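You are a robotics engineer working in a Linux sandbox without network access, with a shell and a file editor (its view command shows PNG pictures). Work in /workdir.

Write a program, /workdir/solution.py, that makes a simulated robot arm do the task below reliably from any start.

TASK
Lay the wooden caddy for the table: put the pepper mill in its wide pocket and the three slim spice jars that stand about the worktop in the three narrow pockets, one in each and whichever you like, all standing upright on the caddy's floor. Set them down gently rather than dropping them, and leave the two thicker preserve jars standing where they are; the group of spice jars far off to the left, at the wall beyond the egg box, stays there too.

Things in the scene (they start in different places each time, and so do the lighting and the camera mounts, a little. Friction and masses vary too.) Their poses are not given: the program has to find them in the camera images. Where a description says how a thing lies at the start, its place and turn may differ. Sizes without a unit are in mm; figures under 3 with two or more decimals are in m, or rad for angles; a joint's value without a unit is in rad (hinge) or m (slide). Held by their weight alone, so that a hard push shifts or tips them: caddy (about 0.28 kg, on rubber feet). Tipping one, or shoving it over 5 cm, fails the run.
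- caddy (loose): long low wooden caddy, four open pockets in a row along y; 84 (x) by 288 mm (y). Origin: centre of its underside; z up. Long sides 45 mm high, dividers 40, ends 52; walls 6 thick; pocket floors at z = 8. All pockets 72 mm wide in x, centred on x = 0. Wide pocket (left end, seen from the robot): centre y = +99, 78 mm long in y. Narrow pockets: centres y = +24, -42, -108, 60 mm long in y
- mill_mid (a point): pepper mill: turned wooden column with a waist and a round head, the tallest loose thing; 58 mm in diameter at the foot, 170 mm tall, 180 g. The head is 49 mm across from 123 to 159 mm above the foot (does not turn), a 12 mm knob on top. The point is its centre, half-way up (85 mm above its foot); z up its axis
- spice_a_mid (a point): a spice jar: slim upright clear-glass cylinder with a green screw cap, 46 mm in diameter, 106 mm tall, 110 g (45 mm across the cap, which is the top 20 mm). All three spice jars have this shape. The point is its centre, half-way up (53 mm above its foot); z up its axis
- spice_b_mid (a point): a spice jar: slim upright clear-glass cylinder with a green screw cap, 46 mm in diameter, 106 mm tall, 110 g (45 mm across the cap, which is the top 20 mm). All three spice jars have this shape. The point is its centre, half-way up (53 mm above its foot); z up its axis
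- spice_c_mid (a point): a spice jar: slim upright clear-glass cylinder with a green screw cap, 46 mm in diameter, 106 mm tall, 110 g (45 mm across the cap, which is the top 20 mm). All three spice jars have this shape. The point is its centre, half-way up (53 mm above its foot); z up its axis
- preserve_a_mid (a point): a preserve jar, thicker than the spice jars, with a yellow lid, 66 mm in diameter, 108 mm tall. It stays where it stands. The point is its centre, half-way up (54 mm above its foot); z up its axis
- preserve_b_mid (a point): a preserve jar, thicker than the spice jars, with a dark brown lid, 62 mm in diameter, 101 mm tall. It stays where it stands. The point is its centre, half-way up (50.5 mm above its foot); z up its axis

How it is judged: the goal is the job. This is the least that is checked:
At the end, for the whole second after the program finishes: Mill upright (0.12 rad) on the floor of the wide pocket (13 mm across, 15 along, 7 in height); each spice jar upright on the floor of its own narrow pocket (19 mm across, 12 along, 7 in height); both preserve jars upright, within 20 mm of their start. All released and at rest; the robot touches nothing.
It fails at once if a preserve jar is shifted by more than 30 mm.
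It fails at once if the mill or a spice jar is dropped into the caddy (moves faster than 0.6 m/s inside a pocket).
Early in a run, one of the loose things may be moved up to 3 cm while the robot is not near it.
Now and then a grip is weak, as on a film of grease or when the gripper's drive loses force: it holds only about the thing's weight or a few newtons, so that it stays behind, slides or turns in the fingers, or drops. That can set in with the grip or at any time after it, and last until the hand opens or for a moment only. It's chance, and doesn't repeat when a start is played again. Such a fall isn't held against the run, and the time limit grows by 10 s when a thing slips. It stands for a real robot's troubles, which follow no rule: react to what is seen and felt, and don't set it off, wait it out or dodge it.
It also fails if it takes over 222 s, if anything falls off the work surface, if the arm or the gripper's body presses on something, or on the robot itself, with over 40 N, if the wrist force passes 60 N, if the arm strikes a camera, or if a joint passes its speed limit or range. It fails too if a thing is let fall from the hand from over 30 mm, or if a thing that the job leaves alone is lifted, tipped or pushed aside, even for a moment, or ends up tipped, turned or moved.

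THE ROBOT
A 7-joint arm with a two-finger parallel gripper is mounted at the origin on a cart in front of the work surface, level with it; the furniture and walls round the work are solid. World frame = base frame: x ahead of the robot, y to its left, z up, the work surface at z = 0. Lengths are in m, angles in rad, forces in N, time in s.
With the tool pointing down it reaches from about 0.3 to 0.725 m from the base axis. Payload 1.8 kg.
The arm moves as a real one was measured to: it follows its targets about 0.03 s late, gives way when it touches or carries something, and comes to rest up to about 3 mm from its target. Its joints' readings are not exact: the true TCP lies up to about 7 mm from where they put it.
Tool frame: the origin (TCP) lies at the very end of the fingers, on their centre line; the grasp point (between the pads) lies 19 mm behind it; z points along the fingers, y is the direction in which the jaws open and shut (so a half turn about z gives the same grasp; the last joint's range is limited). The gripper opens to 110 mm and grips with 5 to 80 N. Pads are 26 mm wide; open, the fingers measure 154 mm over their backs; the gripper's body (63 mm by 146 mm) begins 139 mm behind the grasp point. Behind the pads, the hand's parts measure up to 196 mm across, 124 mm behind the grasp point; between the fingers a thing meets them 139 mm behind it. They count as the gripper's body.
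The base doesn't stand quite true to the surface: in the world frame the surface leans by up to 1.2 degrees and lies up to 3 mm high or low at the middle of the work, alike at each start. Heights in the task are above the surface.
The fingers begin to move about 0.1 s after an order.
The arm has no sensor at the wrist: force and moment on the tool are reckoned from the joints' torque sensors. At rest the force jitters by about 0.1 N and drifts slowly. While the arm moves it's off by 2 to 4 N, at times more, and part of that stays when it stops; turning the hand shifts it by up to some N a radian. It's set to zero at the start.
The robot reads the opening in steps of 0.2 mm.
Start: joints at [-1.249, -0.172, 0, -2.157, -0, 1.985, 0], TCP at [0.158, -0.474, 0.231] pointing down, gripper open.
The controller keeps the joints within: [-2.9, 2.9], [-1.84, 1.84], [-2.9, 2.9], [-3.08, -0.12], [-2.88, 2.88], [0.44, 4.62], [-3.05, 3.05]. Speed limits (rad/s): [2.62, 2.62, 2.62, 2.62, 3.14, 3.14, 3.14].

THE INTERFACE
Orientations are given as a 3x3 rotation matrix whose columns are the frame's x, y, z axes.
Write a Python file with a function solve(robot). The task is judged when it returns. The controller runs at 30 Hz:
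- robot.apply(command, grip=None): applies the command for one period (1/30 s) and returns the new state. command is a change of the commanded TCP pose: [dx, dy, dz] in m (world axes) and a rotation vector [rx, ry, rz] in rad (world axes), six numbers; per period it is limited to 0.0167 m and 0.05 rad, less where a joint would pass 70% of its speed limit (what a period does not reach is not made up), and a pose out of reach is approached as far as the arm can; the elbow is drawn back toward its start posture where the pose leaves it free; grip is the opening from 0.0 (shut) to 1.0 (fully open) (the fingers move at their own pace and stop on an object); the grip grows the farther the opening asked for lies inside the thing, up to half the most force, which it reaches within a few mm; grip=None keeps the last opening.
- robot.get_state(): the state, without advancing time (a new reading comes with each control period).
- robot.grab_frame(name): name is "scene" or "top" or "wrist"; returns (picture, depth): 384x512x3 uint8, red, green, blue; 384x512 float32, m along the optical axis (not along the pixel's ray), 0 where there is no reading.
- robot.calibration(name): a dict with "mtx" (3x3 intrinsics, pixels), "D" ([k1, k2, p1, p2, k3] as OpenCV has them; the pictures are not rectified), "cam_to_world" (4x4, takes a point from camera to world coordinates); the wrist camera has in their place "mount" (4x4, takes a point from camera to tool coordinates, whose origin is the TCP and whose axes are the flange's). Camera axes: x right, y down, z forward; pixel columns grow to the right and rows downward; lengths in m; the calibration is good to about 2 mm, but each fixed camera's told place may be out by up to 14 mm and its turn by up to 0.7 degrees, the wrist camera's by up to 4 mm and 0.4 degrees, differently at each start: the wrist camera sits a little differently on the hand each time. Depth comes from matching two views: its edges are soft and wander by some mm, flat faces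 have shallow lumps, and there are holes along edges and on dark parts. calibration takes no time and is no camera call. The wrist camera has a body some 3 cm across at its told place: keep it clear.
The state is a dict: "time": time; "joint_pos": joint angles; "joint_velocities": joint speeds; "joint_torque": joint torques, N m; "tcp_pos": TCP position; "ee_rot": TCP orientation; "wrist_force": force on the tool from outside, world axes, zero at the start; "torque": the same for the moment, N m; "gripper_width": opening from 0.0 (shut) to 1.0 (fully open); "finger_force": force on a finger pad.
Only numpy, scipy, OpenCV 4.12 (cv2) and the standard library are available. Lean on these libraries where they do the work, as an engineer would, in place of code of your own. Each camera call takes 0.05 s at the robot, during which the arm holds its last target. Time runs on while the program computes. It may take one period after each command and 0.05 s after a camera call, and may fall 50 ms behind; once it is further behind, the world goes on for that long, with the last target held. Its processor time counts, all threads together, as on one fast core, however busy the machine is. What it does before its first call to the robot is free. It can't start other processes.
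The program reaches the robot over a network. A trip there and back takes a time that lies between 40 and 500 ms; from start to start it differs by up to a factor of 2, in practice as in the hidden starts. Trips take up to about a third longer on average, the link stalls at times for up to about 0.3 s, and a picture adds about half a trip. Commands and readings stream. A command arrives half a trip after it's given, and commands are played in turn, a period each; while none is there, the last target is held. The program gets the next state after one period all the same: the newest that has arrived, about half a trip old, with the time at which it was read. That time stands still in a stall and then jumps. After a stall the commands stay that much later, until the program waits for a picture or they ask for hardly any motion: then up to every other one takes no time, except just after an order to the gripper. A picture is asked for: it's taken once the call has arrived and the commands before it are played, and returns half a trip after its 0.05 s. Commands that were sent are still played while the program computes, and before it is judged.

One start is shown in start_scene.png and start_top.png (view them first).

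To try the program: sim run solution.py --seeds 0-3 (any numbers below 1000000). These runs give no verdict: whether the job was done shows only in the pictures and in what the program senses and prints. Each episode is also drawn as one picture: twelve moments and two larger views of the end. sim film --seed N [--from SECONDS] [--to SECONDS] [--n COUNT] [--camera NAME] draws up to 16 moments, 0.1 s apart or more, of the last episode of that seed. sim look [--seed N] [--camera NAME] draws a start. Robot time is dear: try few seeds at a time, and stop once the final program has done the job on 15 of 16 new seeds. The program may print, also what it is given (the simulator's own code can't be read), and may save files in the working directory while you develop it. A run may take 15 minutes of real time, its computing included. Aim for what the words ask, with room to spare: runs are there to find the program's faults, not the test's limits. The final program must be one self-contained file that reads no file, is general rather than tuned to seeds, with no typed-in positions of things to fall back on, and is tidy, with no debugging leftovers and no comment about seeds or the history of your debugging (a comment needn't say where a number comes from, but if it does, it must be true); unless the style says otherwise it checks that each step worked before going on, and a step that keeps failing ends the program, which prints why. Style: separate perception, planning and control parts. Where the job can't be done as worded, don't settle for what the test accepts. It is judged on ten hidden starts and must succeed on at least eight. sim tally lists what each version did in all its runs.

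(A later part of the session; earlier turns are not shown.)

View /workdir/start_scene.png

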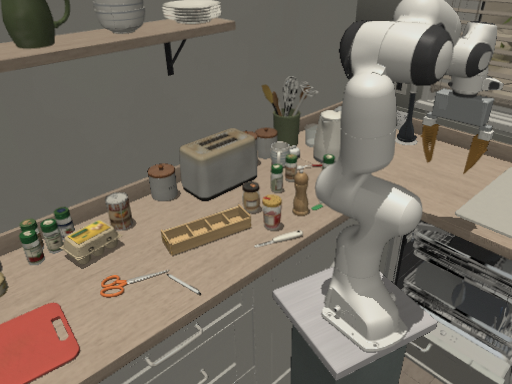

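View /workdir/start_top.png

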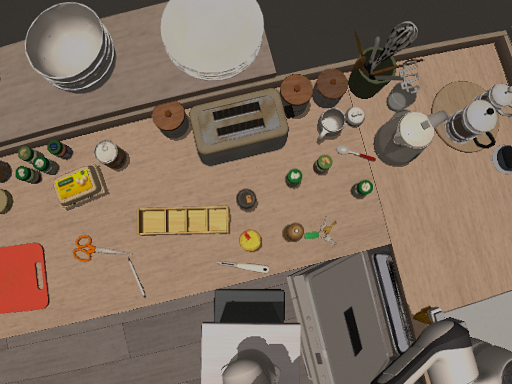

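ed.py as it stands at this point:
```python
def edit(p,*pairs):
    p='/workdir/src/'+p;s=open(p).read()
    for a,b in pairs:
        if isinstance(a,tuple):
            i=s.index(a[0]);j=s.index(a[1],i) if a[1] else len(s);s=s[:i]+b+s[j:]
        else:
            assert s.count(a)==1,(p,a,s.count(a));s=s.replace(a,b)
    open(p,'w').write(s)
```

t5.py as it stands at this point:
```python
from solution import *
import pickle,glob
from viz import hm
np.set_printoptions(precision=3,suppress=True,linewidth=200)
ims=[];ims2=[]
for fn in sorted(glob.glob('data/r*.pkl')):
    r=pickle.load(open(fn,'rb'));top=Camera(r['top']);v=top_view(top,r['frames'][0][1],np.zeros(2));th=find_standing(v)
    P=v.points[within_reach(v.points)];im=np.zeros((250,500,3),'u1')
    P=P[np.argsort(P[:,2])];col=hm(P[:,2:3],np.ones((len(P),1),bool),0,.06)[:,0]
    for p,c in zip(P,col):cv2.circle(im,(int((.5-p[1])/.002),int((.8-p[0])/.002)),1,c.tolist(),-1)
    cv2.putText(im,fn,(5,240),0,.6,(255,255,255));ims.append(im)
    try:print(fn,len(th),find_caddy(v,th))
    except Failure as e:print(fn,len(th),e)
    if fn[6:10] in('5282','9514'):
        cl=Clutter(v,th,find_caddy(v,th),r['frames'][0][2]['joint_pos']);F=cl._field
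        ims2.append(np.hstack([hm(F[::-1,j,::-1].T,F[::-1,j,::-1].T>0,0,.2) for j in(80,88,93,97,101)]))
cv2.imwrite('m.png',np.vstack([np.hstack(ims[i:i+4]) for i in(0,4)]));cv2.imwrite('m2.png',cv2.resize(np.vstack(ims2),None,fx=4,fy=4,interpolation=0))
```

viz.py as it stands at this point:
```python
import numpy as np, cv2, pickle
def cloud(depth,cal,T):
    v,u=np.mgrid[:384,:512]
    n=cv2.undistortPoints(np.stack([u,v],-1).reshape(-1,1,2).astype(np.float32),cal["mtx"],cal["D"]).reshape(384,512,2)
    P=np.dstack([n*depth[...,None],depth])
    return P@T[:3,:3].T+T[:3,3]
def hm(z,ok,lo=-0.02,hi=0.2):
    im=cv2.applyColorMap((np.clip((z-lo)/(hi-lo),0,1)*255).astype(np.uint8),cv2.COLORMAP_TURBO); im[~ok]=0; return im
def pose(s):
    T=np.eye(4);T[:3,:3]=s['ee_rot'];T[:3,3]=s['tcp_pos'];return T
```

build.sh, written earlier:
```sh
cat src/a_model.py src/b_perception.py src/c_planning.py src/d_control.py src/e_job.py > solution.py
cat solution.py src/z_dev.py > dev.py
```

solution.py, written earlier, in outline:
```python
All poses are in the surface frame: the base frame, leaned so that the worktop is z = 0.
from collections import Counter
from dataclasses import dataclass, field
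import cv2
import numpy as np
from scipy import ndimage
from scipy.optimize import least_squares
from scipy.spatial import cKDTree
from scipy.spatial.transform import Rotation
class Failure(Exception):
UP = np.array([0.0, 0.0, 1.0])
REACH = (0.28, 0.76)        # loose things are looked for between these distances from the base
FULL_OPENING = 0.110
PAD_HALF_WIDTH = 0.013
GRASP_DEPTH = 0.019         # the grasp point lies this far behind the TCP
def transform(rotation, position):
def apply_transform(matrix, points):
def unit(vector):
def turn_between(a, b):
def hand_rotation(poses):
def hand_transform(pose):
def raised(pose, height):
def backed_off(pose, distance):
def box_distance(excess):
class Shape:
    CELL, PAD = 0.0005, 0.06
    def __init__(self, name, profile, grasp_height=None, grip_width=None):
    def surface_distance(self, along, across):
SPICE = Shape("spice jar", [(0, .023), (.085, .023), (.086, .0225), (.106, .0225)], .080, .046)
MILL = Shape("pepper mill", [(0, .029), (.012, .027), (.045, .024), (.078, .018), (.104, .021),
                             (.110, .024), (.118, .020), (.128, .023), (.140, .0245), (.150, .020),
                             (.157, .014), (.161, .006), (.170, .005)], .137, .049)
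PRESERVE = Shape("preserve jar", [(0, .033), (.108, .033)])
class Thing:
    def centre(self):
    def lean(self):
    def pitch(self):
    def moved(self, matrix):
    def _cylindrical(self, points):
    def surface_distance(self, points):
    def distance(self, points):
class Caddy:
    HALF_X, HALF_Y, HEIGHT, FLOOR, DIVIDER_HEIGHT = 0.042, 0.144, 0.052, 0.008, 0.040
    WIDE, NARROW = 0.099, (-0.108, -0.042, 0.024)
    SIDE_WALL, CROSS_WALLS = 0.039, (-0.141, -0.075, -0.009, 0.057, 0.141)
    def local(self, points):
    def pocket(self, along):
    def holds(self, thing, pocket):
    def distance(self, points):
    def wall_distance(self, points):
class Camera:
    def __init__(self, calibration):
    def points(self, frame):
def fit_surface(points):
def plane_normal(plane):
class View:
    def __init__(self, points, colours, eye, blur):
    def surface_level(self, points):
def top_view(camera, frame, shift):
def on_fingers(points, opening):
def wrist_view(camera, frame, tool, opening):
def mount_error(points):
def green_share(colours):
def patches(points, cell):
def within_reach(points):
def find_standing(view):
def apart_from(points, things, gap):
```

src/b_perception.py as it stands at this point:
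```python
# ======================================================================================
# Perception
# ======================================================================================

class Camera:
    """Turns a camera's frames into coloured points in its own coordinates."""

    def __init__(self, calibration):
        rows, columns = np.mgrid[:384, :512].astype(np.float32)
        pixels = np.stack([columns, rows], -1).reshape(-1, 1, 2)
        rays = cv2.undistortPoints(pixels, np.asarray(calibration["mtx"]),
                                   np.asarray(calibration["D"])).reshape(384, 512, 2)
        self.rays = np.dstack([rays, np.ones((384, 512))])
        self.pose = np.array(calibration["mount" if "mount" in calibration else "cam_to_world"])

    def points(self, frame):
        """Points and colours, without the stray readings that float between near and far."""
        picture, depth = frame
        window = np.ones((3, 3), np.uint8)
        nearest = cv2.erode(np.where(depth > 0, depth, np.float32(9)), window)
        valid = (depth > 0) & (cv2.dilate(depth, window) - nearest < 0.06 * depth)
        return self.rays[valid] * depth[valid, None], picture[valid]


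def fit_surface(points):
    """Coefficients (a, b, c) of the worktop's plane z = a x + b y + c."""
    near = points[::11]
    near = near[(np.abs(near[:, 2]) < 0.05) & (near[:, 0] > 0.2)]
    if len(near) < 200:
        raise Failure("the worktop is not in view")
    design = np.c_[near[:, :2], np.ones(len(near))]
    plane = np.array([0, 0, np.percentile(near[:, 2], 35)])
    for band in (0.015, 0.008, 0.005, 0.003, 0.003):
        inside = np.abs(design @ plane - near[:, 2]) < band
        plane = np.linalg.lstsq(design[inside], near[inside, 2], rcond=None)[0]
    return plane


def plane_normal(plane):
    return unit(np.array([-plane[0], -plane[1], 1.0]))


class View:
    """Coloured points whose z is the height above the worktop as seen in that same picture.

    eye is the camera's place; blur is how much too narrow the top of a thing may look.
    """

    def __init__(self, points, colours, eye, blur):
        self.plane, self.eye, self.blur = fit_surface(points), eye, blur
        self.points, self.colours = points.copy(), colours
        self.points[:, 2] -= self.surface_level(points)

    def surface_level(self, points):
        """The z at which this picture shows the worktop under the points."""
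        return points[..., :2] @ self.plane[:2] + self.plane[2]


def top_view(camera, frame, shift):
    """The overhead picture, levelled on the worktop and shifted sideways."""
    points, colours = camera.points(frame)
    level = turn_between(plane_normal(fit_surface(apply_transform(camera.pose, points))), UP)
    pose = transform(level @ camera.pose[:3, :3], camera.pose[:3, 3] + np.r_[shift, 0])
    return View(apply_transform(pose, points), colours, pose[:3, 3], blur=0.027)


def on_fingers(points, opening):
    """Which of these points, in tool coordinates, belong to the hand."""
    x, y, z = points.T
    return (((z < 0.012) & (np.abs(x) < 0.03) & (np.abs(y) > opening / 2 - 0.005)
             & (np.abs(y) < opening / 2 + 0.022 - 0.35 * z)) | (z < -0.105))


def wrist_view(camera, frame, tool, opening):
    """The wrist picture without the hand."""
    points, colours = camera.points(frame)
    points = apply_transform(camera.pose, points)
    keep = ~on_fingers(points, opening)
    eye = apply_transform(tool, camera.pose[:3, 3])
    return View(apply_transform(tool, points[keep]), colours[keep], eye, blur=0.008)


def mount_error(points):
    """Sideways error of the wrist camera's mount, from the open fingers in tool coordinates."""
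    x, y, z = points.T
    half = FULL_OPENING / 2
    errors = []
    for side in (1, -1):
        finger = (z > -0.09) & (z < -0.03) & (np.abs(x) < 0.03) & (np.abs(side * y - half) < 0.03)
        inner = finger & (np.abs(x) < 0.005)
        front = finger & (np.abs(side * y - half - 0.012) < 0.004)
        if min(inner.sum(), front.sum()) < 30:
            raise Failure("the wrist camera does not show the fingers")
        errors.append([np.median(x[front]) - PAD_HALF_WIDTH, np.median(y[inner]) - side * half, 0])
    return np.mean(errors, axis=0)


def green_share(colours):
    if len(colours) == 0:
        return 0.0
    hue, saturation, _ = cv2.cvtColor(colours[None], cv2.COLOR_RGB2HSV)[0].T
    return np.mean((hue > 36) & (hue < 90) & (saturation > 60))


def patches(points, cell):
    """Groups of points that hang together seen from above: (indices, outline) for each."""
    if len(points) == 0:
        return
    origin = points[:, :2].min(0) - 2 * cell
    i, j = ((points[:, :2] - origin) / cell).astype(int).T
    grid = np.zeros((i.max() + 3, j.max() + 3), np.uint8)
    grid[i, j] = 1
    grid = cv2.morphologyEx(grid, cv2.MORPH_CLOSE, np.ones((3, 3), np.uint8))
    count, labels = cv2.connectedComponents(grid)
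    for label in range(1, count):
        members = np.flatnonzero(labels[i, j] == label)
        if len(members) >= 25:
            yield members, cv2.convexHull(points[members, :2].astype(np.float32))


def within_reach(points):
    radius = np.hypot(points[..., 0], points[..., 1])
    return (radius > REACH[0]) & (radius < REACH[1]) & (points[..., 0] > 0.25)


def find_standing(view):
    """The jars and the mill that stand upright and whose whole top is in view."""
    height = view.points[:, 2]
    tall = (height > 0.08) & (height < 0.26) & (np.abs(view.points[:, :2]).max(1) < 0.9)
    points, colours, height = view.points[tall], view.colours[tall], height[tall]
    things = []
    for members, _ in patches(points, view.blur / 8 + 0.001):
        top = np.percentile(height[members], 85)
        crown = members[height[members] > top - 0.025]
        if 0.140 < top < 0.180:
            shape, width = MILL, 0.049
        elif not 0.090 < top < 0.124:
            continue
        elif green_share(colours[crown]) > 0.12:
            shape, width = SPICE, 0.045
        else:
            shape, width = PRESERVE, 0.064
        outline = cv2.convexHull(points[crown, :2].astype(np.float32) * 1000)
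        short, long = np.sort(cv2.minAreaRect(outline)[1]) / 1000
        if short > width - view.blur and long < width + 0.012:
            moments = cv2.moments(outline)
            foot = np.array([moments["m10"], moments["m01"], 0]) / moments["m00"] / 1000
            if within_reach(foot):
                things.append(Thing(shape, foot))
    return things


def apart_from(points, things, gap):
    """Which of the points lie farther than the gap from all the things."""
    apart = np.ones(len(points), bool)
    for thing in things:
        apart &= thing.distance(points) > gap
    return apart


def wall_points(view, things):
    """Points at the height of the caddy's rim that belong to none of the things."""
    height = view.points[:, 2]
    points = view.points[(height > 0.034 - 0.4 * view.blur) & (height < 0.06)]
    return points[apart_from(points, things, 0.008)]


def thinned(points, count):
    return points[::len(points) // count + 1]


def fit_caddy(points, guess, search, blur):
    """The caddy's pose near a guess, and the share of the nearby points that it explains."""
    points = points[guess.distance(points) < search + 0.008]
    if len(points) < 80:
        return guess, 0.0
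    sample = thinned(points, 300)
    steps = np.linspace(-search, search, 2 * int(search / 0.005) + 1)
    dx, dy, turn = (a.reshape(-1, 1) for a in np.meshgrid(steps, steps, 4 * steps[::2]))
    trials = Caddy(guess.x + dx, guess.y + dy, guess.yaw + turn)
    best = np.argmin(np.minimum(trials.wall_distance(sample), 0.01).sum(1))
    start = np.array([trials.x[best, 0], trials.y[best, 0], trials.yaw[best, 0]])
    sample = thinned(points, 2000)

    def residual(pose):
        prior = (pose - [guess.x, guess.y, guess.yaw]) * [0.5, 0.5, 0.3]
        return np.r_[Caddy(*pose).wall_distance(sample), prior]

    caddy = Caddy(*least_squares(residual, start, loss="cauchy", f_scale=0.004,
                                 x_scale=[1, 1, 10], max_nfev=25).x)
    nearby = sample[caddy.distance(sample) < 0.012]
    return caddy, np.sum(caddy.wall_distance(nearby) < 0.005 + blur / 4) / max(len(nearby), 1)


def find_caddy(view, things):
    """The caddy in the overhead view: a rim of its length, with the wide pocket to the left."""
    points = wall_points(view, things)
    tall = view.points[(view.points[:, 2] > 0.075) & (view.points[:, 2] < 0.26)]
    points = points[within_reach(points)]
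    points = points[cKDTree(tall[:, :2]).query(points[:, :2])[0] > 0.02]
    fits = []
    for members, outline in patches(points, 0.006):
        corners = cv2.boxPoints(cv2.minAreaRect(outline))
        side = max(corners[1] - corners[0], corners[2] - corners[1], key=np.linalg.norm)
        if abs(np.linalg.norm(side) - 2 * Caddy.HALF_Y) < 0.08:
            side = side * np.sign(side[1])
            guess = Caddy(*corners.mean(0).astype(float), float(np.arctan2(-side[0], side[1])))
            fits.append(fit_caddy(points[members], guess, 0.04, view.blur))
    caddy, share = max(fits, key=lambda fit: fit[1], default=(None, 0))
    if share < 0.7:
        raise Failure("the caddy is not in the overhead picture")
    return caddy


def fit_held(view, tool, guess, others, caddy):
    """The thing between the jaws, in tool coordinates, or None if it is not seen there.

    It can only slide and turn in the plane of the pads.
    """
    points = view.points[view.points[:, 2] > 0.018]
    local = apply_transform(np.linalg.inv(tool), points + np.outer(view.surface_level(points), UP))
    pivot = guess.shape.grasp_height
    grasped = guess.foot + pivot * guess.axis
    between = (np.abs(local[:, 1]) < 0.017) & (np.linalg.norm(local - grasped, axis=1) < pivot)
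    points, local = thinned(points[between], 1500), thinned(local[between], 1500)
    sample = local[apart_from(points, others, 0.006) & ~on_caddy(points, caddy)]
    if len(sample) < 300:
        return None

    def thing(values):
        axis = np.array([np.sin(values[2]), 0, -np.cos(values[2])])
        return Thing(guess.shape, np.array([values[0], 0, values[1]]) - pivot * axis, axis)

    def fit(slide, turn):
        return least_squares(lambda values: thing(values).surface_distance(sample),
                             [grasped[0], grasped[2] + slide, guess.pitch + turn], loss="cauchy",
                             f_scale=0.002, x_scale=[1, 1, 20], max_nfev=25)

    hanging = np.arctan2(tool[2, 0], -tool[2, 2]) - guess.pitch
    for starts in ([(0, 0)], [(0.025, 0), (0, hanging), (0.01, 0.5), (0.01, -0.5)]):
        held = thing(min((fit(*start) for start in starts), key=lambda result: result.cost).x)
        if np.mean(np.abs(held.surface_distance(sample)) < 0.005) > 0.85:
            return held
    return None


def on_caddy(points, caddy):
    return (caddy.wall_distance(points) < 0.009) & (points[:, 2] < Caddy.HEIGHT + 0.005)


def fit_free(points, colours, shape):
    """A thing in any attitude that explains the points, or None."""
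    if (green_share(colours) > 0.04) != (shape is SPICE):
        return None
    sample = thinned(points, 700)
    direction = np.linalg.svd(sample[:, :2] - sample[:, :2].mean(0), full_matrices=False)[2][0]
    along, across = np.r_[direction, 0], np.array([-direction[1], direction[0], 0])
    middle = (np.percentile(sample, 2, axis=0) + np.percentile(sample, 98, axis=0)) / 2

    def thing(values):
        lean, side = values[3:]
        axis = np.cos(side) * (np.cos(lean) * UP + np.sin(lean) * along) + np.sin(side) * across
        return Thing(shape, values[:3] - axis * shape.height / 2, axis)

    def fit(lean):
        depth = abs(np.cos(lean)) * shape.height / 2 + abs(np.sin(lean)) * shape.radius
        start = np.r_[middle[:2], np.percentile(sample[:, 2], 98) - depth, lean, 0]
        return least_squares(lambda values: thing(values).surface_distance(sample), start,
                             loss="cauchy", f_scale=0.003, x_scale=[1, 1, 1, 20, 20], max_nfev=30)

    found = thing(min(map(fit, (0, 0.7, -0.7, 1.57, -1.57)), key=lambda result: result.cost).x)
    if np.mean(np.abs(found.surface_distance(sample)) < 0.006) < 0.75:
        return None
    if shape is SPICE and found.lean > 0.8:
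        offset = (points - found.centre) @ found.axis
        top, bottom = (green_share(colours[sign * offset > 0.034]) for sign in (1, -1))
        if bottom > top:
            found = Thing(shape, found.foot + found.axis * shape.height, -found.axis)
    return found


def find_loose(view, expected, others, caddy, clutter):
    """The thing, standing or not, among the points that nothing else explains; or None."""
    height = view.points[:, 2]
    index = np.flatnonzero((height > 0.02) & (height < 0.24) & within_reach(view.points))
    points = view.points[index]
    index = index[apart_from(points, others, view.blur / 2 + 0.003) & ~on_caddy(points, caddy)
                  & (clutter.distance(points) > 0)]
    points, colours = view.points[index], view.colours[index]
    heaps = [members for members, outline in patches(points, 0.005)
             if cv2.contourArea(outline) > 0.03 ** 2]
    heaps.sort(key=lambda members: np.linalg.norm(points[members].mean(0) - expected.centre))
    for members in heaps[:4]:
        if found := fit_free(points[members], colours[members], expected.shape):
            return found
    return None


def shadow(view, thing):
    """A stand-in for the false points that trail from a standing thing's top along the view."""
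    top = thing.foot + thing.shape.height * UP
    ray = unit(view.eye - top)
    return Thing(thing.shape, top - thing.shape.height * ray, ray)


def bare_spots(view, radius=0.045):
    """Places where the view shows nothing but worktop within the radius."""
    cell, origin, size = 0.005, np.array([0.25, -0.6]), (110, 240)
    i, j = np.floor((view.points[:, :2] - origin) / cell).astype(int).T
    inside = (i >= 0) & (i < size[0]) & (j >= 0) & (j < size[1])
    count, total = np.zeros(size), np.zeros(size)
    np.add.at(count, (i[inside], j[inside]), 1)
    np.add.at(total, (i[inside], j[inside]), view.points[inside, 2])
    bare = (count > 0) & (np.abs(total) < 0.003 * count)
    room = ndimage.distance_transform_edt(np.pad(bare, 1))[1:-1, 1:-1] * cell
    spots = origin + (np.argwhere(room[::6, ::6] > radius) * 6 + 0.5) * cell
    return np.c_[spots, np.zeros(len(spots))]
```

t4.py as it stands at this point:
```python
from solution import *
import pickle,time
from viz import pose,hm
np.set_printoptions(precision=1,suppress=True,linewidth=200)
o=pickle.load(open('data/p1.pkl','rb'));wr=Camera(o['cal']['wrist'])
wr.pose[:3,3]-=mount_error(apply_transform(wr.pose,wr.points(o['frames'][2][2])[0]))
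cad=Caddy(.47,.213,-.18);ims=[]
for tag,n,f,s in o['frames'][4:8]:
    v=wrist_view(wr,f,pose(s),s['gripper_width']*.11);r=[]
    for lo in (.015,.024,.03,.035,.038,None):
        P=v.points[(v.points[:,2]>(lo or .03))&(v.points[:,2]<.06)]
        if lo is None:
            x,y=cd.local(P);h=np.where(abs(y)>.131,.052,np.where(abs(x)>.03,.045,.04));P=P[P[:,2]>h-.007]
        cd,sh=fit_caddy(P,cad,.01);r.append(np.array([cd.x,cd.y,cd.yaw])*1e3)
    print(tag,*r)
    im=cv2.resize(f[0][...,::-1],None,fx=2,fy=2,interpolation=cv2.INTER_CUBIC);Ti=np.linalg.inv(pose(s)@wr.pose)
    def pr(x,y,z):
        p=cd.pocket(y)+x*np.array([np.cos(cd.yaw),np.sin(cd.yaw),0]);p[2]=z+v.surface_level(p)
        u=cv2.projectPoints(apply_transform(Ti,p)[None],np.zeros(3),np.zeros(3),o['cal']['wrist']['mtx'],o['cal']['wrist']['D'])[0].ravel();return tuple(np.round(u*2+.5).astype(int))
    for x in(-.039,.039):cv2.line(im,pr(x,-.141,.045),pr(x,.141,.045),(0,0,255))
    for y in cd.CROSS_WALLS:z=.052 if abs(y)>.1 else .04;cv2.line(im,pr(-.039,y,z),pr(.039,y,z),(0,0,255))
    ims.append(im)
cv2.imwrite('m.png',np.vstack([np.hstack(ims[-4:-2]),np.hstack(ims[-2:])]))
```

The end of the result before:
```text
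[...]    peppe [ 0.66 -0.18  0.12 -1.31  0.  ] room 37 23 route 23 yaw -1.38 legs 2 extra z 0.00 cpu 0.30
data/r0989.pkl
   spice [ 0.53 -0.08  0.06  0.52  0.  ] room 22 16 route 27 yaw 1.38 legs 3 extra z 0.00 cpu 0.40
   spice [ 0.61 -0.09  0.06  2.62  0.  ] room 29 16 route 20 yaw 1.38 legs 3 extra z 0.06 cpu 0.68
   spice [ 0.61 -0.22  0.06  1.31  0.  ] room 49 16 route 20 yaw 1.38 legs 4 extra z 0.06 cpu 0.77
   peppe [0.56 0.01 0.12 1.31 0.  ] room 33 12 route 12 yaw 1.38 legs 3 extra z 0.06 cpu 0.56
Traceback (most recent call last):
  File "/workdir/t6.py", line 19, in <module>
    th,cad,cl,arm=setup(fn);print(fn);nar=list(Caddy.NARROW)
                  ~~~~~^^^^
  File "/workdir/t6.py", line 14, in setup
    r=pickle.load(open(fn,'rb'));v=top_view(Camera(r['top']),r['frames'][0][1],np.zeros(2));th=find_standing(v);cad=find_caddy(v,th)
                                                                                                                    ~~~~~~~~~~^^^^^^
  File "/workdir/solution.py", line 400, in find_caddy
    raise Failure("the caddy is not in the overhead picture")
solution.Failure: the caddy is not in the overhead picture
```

```bash
cd /workdir; export OMP_NUM_THREADS=1; python3 - <<'E'
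from solution import *
import pickle,glob
for fn in sorted(glob.glob('data/r*.pkl')):
    r=pickle.load(open(fn,'rb'));view=top_view(Camera(r['top']),r['frames'][0][1],np.zeros(2));things=find_standing(view)
    points = wall_points(view, things)
    tall = view.points[(view.points[:, 2] > 0.075) & (view.points[:, 2] < 0.26)]
    points = points[within_reach(points)]
    points = points[cKDTree(tall[:, :2]).query(points[:, :2])[0] > 0.02]
    print(fn,[(len(m),np.round(cv2.minAreaRect(o)[1],3),np.round(cv2.minAreaRect(o*1000)[1])) for m,o in patches(points,.006)])
E
```

```text
data/r0185.pkl [(577, array([0.087, 0.309]), array([ 87., 309.]))]
data/r0845.pkl [(139, array([0.086, 0.096]), array([86., 96.])), (340, array([0.084, 0.213]), array([ 84., 213.])), (50, array([0.011, 0.029]), array([11., 29.]))]
data/r0989.pkl [(502, array([0.302, 0.093]), array([302.,  93.]))]
data/r2056.pkl [(338, array([0.172, 0.093]), array([172.,  93.])), (25, array([0.035, 0.068]), array([35., 68.])), (119, array([0.066, 0.115]), array([ 66., 115.]))]
data/r4904.pkl [(295, array([0.155, 0.093]), array([155.,  93.])), (29, array([0.042, 0.069]), array([42., 69.])), (199, array([0.105, 0.085]), array([105.,  85.])), (75, array([0.014, 0.061]), array([14., 61.]))]
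data/r5282.pkl [(409, array([0.233, 0.093]), array([233.,  93.])), (72, array([0.045, 0.082]), array([45., 82.]))]
data/r8166.pkl [(297, array([0.214, 0.089]), array([214.,  89.])), (241, array([0.129, 0.089]), array([129.,  89.])), (39, array([0.005, 0.04 ]), array([ 5., 40.]))]
data/r9514.pkl [(415, array([0.254, 0.089]), array([254.,  89.])), (88, array([0.027, 0.084]), array([27., 84.])), (65, array([0.012, 0.043]), array([12., 43.]))]
```

```bash
cd /workdir; python3 - <<'E'
from ed import edit
edit('b_perception.py',
(("def find_caddy","def fit_held"),'''def height_map(points):
    """Mean height and number of the points in each cell of the map of the work area."""
    i, j = np.floor((points[:, :2] - MAP_ORIGIN) / MAP_CELL).astype(int).T
    inside = (i >= 0) & (i < MAP_SIZE[0]) & (j >= 0) & (j < MAP_SIZE[1])
    count, total = np.zeros(MAP_SIZE), np.zeros(MAP_SIZE)
    np.add.at(count, (i[inside], j[inside]), 1)
    np.add.at(total, (i[inside], j[inside]), points[inside, 2])
    return total / np.maximum(count, 1), count


def find_caddy(view, things):
    """The caddy in the overhead view, by matching its relief, wide pocket to the left."""
    height = view.points[:, 2]
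    relief, count = height_map(view.points[(height > -0.01) & (height < 0.06)])
    beside_tall = ndimage.binary_dilation(
        height_map(view.points[(height > 0.075) & (height < 0.26)])[1] > 0, iterations=4)
    relief = np.where(beside_tall, 0, relief).astype(np.float32)
    half = np.array([24, 36])
    cells = np.moveaxis(np.mgrid[-half[0]:half[0] + 1, -half[1]:half[1] + 1, :1], 0, -1)[:, :, 0]
    matches = []
    for yaw in np.arange(-0.6, 0.61, 0.06):
        to_wall = Caddy(0, 0, yaw).wall_distance(cells * MAP_CELL)
        template = np.exp(-(to_wall / 0.01) ** 2).astype(np.float32)
        _, score, _, (j, i) = cv2.minMaxLoc(cv2.matchTemplate(relief, template, cv2.TM_CCOEFF))
        matches.append((score, Caddy(*MAP_ORIGIN + (half + [i, j] + 0.5) * MAP_CELL, yaw)))
    guess = max(matches, key=lambda match: match[0])[1]
    caddy, share = fit_caddy(wall_points(view, things), guess, 0.01, view.blur)
    if share < 0.7:
        raise Failure("the caddy is not in the overhead picture")
    return caddy


'''),
(("    cell, origin, size = 0.005","    return np.c_[spots"),'''    relief, count = height_map(view.points)
    bare = (count > 0) & (np.abs(relief) < 0.003)
    room = ndimage.distance_transform_edt(np.pad(bare, 1))[1:-1, 1:-1] * MAP_CELL
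    spots = MAP_ORIGIN + (np.argwhere(room[::6, ::6] > radius) * 6 + 0.5) * MAP_CELL
'''),
("relief, count = height_map(view.points[(height > -0.01)","relief, _ = height_map(view.points[(height > -0.01)"),
("class Camera:","MAP_ORIGIN, MAP_CELL, MAP_SIZE = np.array([0.2, -0.6]), 0.005, (120, 240)\n\n\nclass Camera:"),
(("def patches","def within_reach"),'''def patches(points, cell):
    """Indices of the groups of points that hang together, seen from above."""
    if len(points) == 0:
        return []
    i, j = ((points[:, :2] - points[:, :2].min(0)) / cell + 2).astype(int).T
    grid = np.zeros((i.max() + 3, j.max() + 3), np.uint8)
    grid[i, j] = 1
    grid = cv2.morphologyEx(grid, cv2.MORPH_CLOSE, np.ones((3, 3), np.uint8))
    labels = cv2.connectedComponents(grid)[1][i, j]
    return [np.flatnonzero(labels == label) for label in np.flatnonzero(np.bincount(labels) >= 25)]


def outline_mm(points):
    return cv2.convexHull(points[:, :2].astype(np.float32) * 1000)


'''),
("    for members, _ in patches(","    for members in patches("),
("outline = cv2.convexHull(points[crown, :2].astype(np.float32) * 1000)","outline = outline_mm(points[crown])"),
("""members for members, outline in patches(points, 0.005)
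             if cv2.contourArea(outline) > 0.03 ** 2]""","""members for members in patches(points, 0.005)
             if cv2.contourArea(outline_mm(points[members])) > 30 ** 2]"""),
)
E
sh build.sh; export OMP_NUM_THREADS=1; python3 t5.py; python3 t6.py; python3 - <<'E'
from solution import *
import pickle,glob
from viz import pose
for fn in sorted(glob.glob('data/r*.pkl')):
    r=pickle.load(open(fn,'rb'));view=top_view(Camera(r['top']),r['frames'][0][1],np.zeros(2));things=find_standing(view);c=find_caddy(view,things)
    print(fn,fit_caddy(wall_points(view,things),c,.01,view.blur)[1])
o=pickle.load(open('data/p1.pkl','rb'));wr=Camera(o['cal']['wrist']);ims=[]
for k in (2,3,14):
    tag,n,f,s=o['frames'][k];v=wrist_view(wr,f,pose(s),.11);im=f[0][...,::-1].copy();B=bare_spots(v)
    for b in B:
        u=cv2.projectPoints(apply_transform(np.linalg.inv(pose(s)@wr.pose),b)[None],np.zeros(3),np.zeros(3),o['cal']['wrist']['mtx'],o['cal']['wrist']['D'])[0].ravel();cv2.circle(im,tuple(u.astype(int)),3,(0,0,255),-1)
    ims.append(im)
cv2.imwrite('m.png',np.hstack(ims))
E
```

View /workdir/m.png

```text
data/r0185.pkl 6 Caddy(x=np.float64(0.5306310485181104), y=np.float64(-0.2502407019480345), yaw=np.float64(0.1497817504453021))
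data/r0845.pkl 6 Caddy(x=np.float64(0.46833712540784317), y=np.float64(-0.2090606524984545), yaw=np.float64(0.20732998178114123))
data/r0989.pkl 6 Caddy(x=np.float64(0.5392588778439473), y=np.float64(0.2684634906079383), yaw=np.float64(-0.18929703290985708))
data/r2056.pkl 6 Caddy(x=np.float64(0.47609524769547235), y=np.float64(-0.22185893686531666), yaw=np.float64(-0.14199925718735062))
data/r4904.pkl 6 Caddy(x=np.float64(0.53179967048719), y=np.float64(0.279193054404873), yaw=np.float64(-0.14977326150503617))
data/r5282.pkl 6 Caddy(x=np.float64(0.45672425266826544), y=np.float64(-0.18119013996569727), yaw=np.float64(-0.13314460908996278))
data/r8166.pkl 6 Caddy(x=np.float64(0.4884083193070625), y=np.float64(0.1890063581109078), yaw=np.float64(-0.1894504605675353))
data/r9514.pkl 6 Caddy(x=np.float64(0.5551885379147459), y=np.float64(0.24768623039625046), yaw=np.float64(-0.1847031717960339))
data/r0185.pkl
   spice [ 0.65 -0.29  0.06 -1.05  0.  ] room 23 16 route 30 yaw -1.42 legs 1 extra z 0.00 cpu 0.28
   spice [ 0.54 -0.03  0.06 -1.31  0.  ] room 26 16 route 20 yaw -1.42 legs 1 extra z 0.00 cpu 0.44
   spice [ 0.45  0.01  0.06 -1.31  0.  ] room 60 16 route 20 yaw -1.42 legs 1 extra z 0.00 cpu 0.40
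   peppe [ 0.51  0.37  0.12 -1.31  0.  ] room 41 23 route 23 yaw -1.42 legs 1 extra z 0.00 cpu 0.42
data/r0845.pkl
   spice [ 0.59 -0.36  0.06 -1.31  0.  ] room 25 16 route 30 yaw -1.36 legs 1 extra z 0.00 cpu 0.29
   spice [ 0.64 -0.08  0.06 -0.26  0.  ] room 5 16 route 19 yaw -1.36 legs 1 extra z 0.00 cpu 0.36
   spice [ 0.54  0.41  0.06 -1.31  0.  ] room 27 16 route 17 yaw -1.36 legs 2 extra z 0.00 cpu 0.66
   peppe [ 0.66 -0.18  0.12 -1.31  0.  ] room 37 23 route 23 yaw -1.36 legs 2 extra z 0.00 cpu 0.32
data/r0989.pkl
   spice [ 0.53 -0.08  0.06  0.52  0.  ] room 22 16 route 27 yaw 1.38 legs 3 extra z 0.00 cpu 0.38
   spice [ 0.61 -0.09  0.06  2.62  0.  ] room 29 16 route 20 yaw 1.38 legs 3 extra z 0.06 cpu 0.59
   spice [ 0.61 -0.22  0.06  1.31  0.  ] room 49 16 route 20 yaw 1.38 legs 4 extra z 0.06 cpu 0.61
   peppe [0.56 0.01 0.12 1.31 0.  ] room 33 12 route 12 yaw 1.38 legs 3 extra z 0.06 cpu 0.38
data/r2056.pkl
   spice [ 0.6  -0.34  0.06  0.    0.  ] room 54 16 route 30 yaw 1.43 legs 1 extra z 0.00 cpu 0.23
   spice [ 0.63 -0.11  0.06  1.05  0.  ] room 9 16 route 20 yaw 1.43 legs 2 extra z 0.00 cpu 0.25
   spice [0.42 0.03 0.06 1.31 0.  ] room 41 16 route 20 yaw 1.43 legs 2 extra z 0.00 cpu 0.27
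   peppe [0.52 0.37 0.12 1.31 0.  ] room 30 23 route 23 yaw 1.43 legs 2 extra z 0.00 cpu 0.41
data/r4904.pkl
   spice [0.62 0.02 0.06 0.26 0.  ] room 25 16 route 22 yaw 1.42 legs 2 extra z 0.00 cpu 0.25
   spice [ 0.66 -0.18  0.06  1.31  0.  ] room 38 16 route 14 yaw 1.42 legs 2 extra z 0.00 cpu 0.47
   spice [ 0.64 -0.34  0.06  1.31  0.  ] room 39 16 route 20 yaw 1.42 legs 4 extra z 0.06 cpu 0.74
   peppe [ 0.49 -0.16  0.12  1.31  0.  ] room 96 8 route 8 yaw 1.42 legs 3 extra z 0.06 cpu 0.61
data/r5282.pkl
   spice [ 0.62 -0.13  0.06  0.    0.  ] room 44 16 route 30 yaw 1.44 legs 2 extra z 0.00 cpu 0.42
   spice [ 0.65 -0.29  0.06  1.31  0.  ] room 27 16 route 20 yaw 1.44 legs 2 extra z 0.00 cpu 0.34
   spice [ 0.61  0.39  0.06  3.4  -0.25] room 31 16 route 20 yaw 1.44 legs 2 extra z 0.00 cpu 0.71
   peppe [0.48 0.03 0.12 1.31 0.  ] room 26 23 route 23 yaw 1.44 legs 1 extra z 0.00 cpu 0.26
data/r8166.pkl
   spice [0.6  0.02 0.06 0.26 0.  ] room 25 16 route 30 yaw 1.38 legs 1 extra z 0.00 cpu 0.17
   spice [ 0.57 -0.07  0.06  1.31  0.  ] room 29 16 route 20 yaw 1.38 legs 3 extra z 0.00 cpu 0.22
   spice [ 0.54 -0.39  0.06  1.31  0.  ] room 57 16 route 18 yaw 1.38 legs 3 extra z 0.00 cpu 0.56
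   peppe [ 0.54 -0.18  0.12  1.31  0.  ] room 25 23 route 22 yaw 1.38 legs 3 extra z 0.00 cpu 0.57
data/r9514.pkl
   spice [ 0.63 -0.08  0.06  0.    0.  ] room 26 16 route 24 yaw 1.39 legs 3 extra z 0.06 cpu 0.41
   spice [ 0.53 -0.13  0.06  1.31  0.  ] room 57 16 route 20 yaw 1.39 legs 3 extra z 0.00 cpu 0.45
   spice [ 0.63 -0.36  0.06  1.31  0.  ] room 24 16 route 20 yaw 1.39 legs 3 extra z 0.06 cpu 0.71
   peppe [ 0.5   0.01  0.12 -1.57 -0.25] room 25 23 route 23 yaw -1.76 legs 3 extra z 0.00 cpu 0.42
data/r0185.pkl 0.9878472222222222
data/r0845.pkl 0.9979550102249489
data/r0989.pkl 0.9920318725099602
data/r2056.pkl 1.0
data/r4904.pkl 0.994263862332696
data/r5282.pkl 0.9916839916839917
data/r8166.pkl 0.9906716417910447
data/r9514.pkl 0.9960238568588469
```

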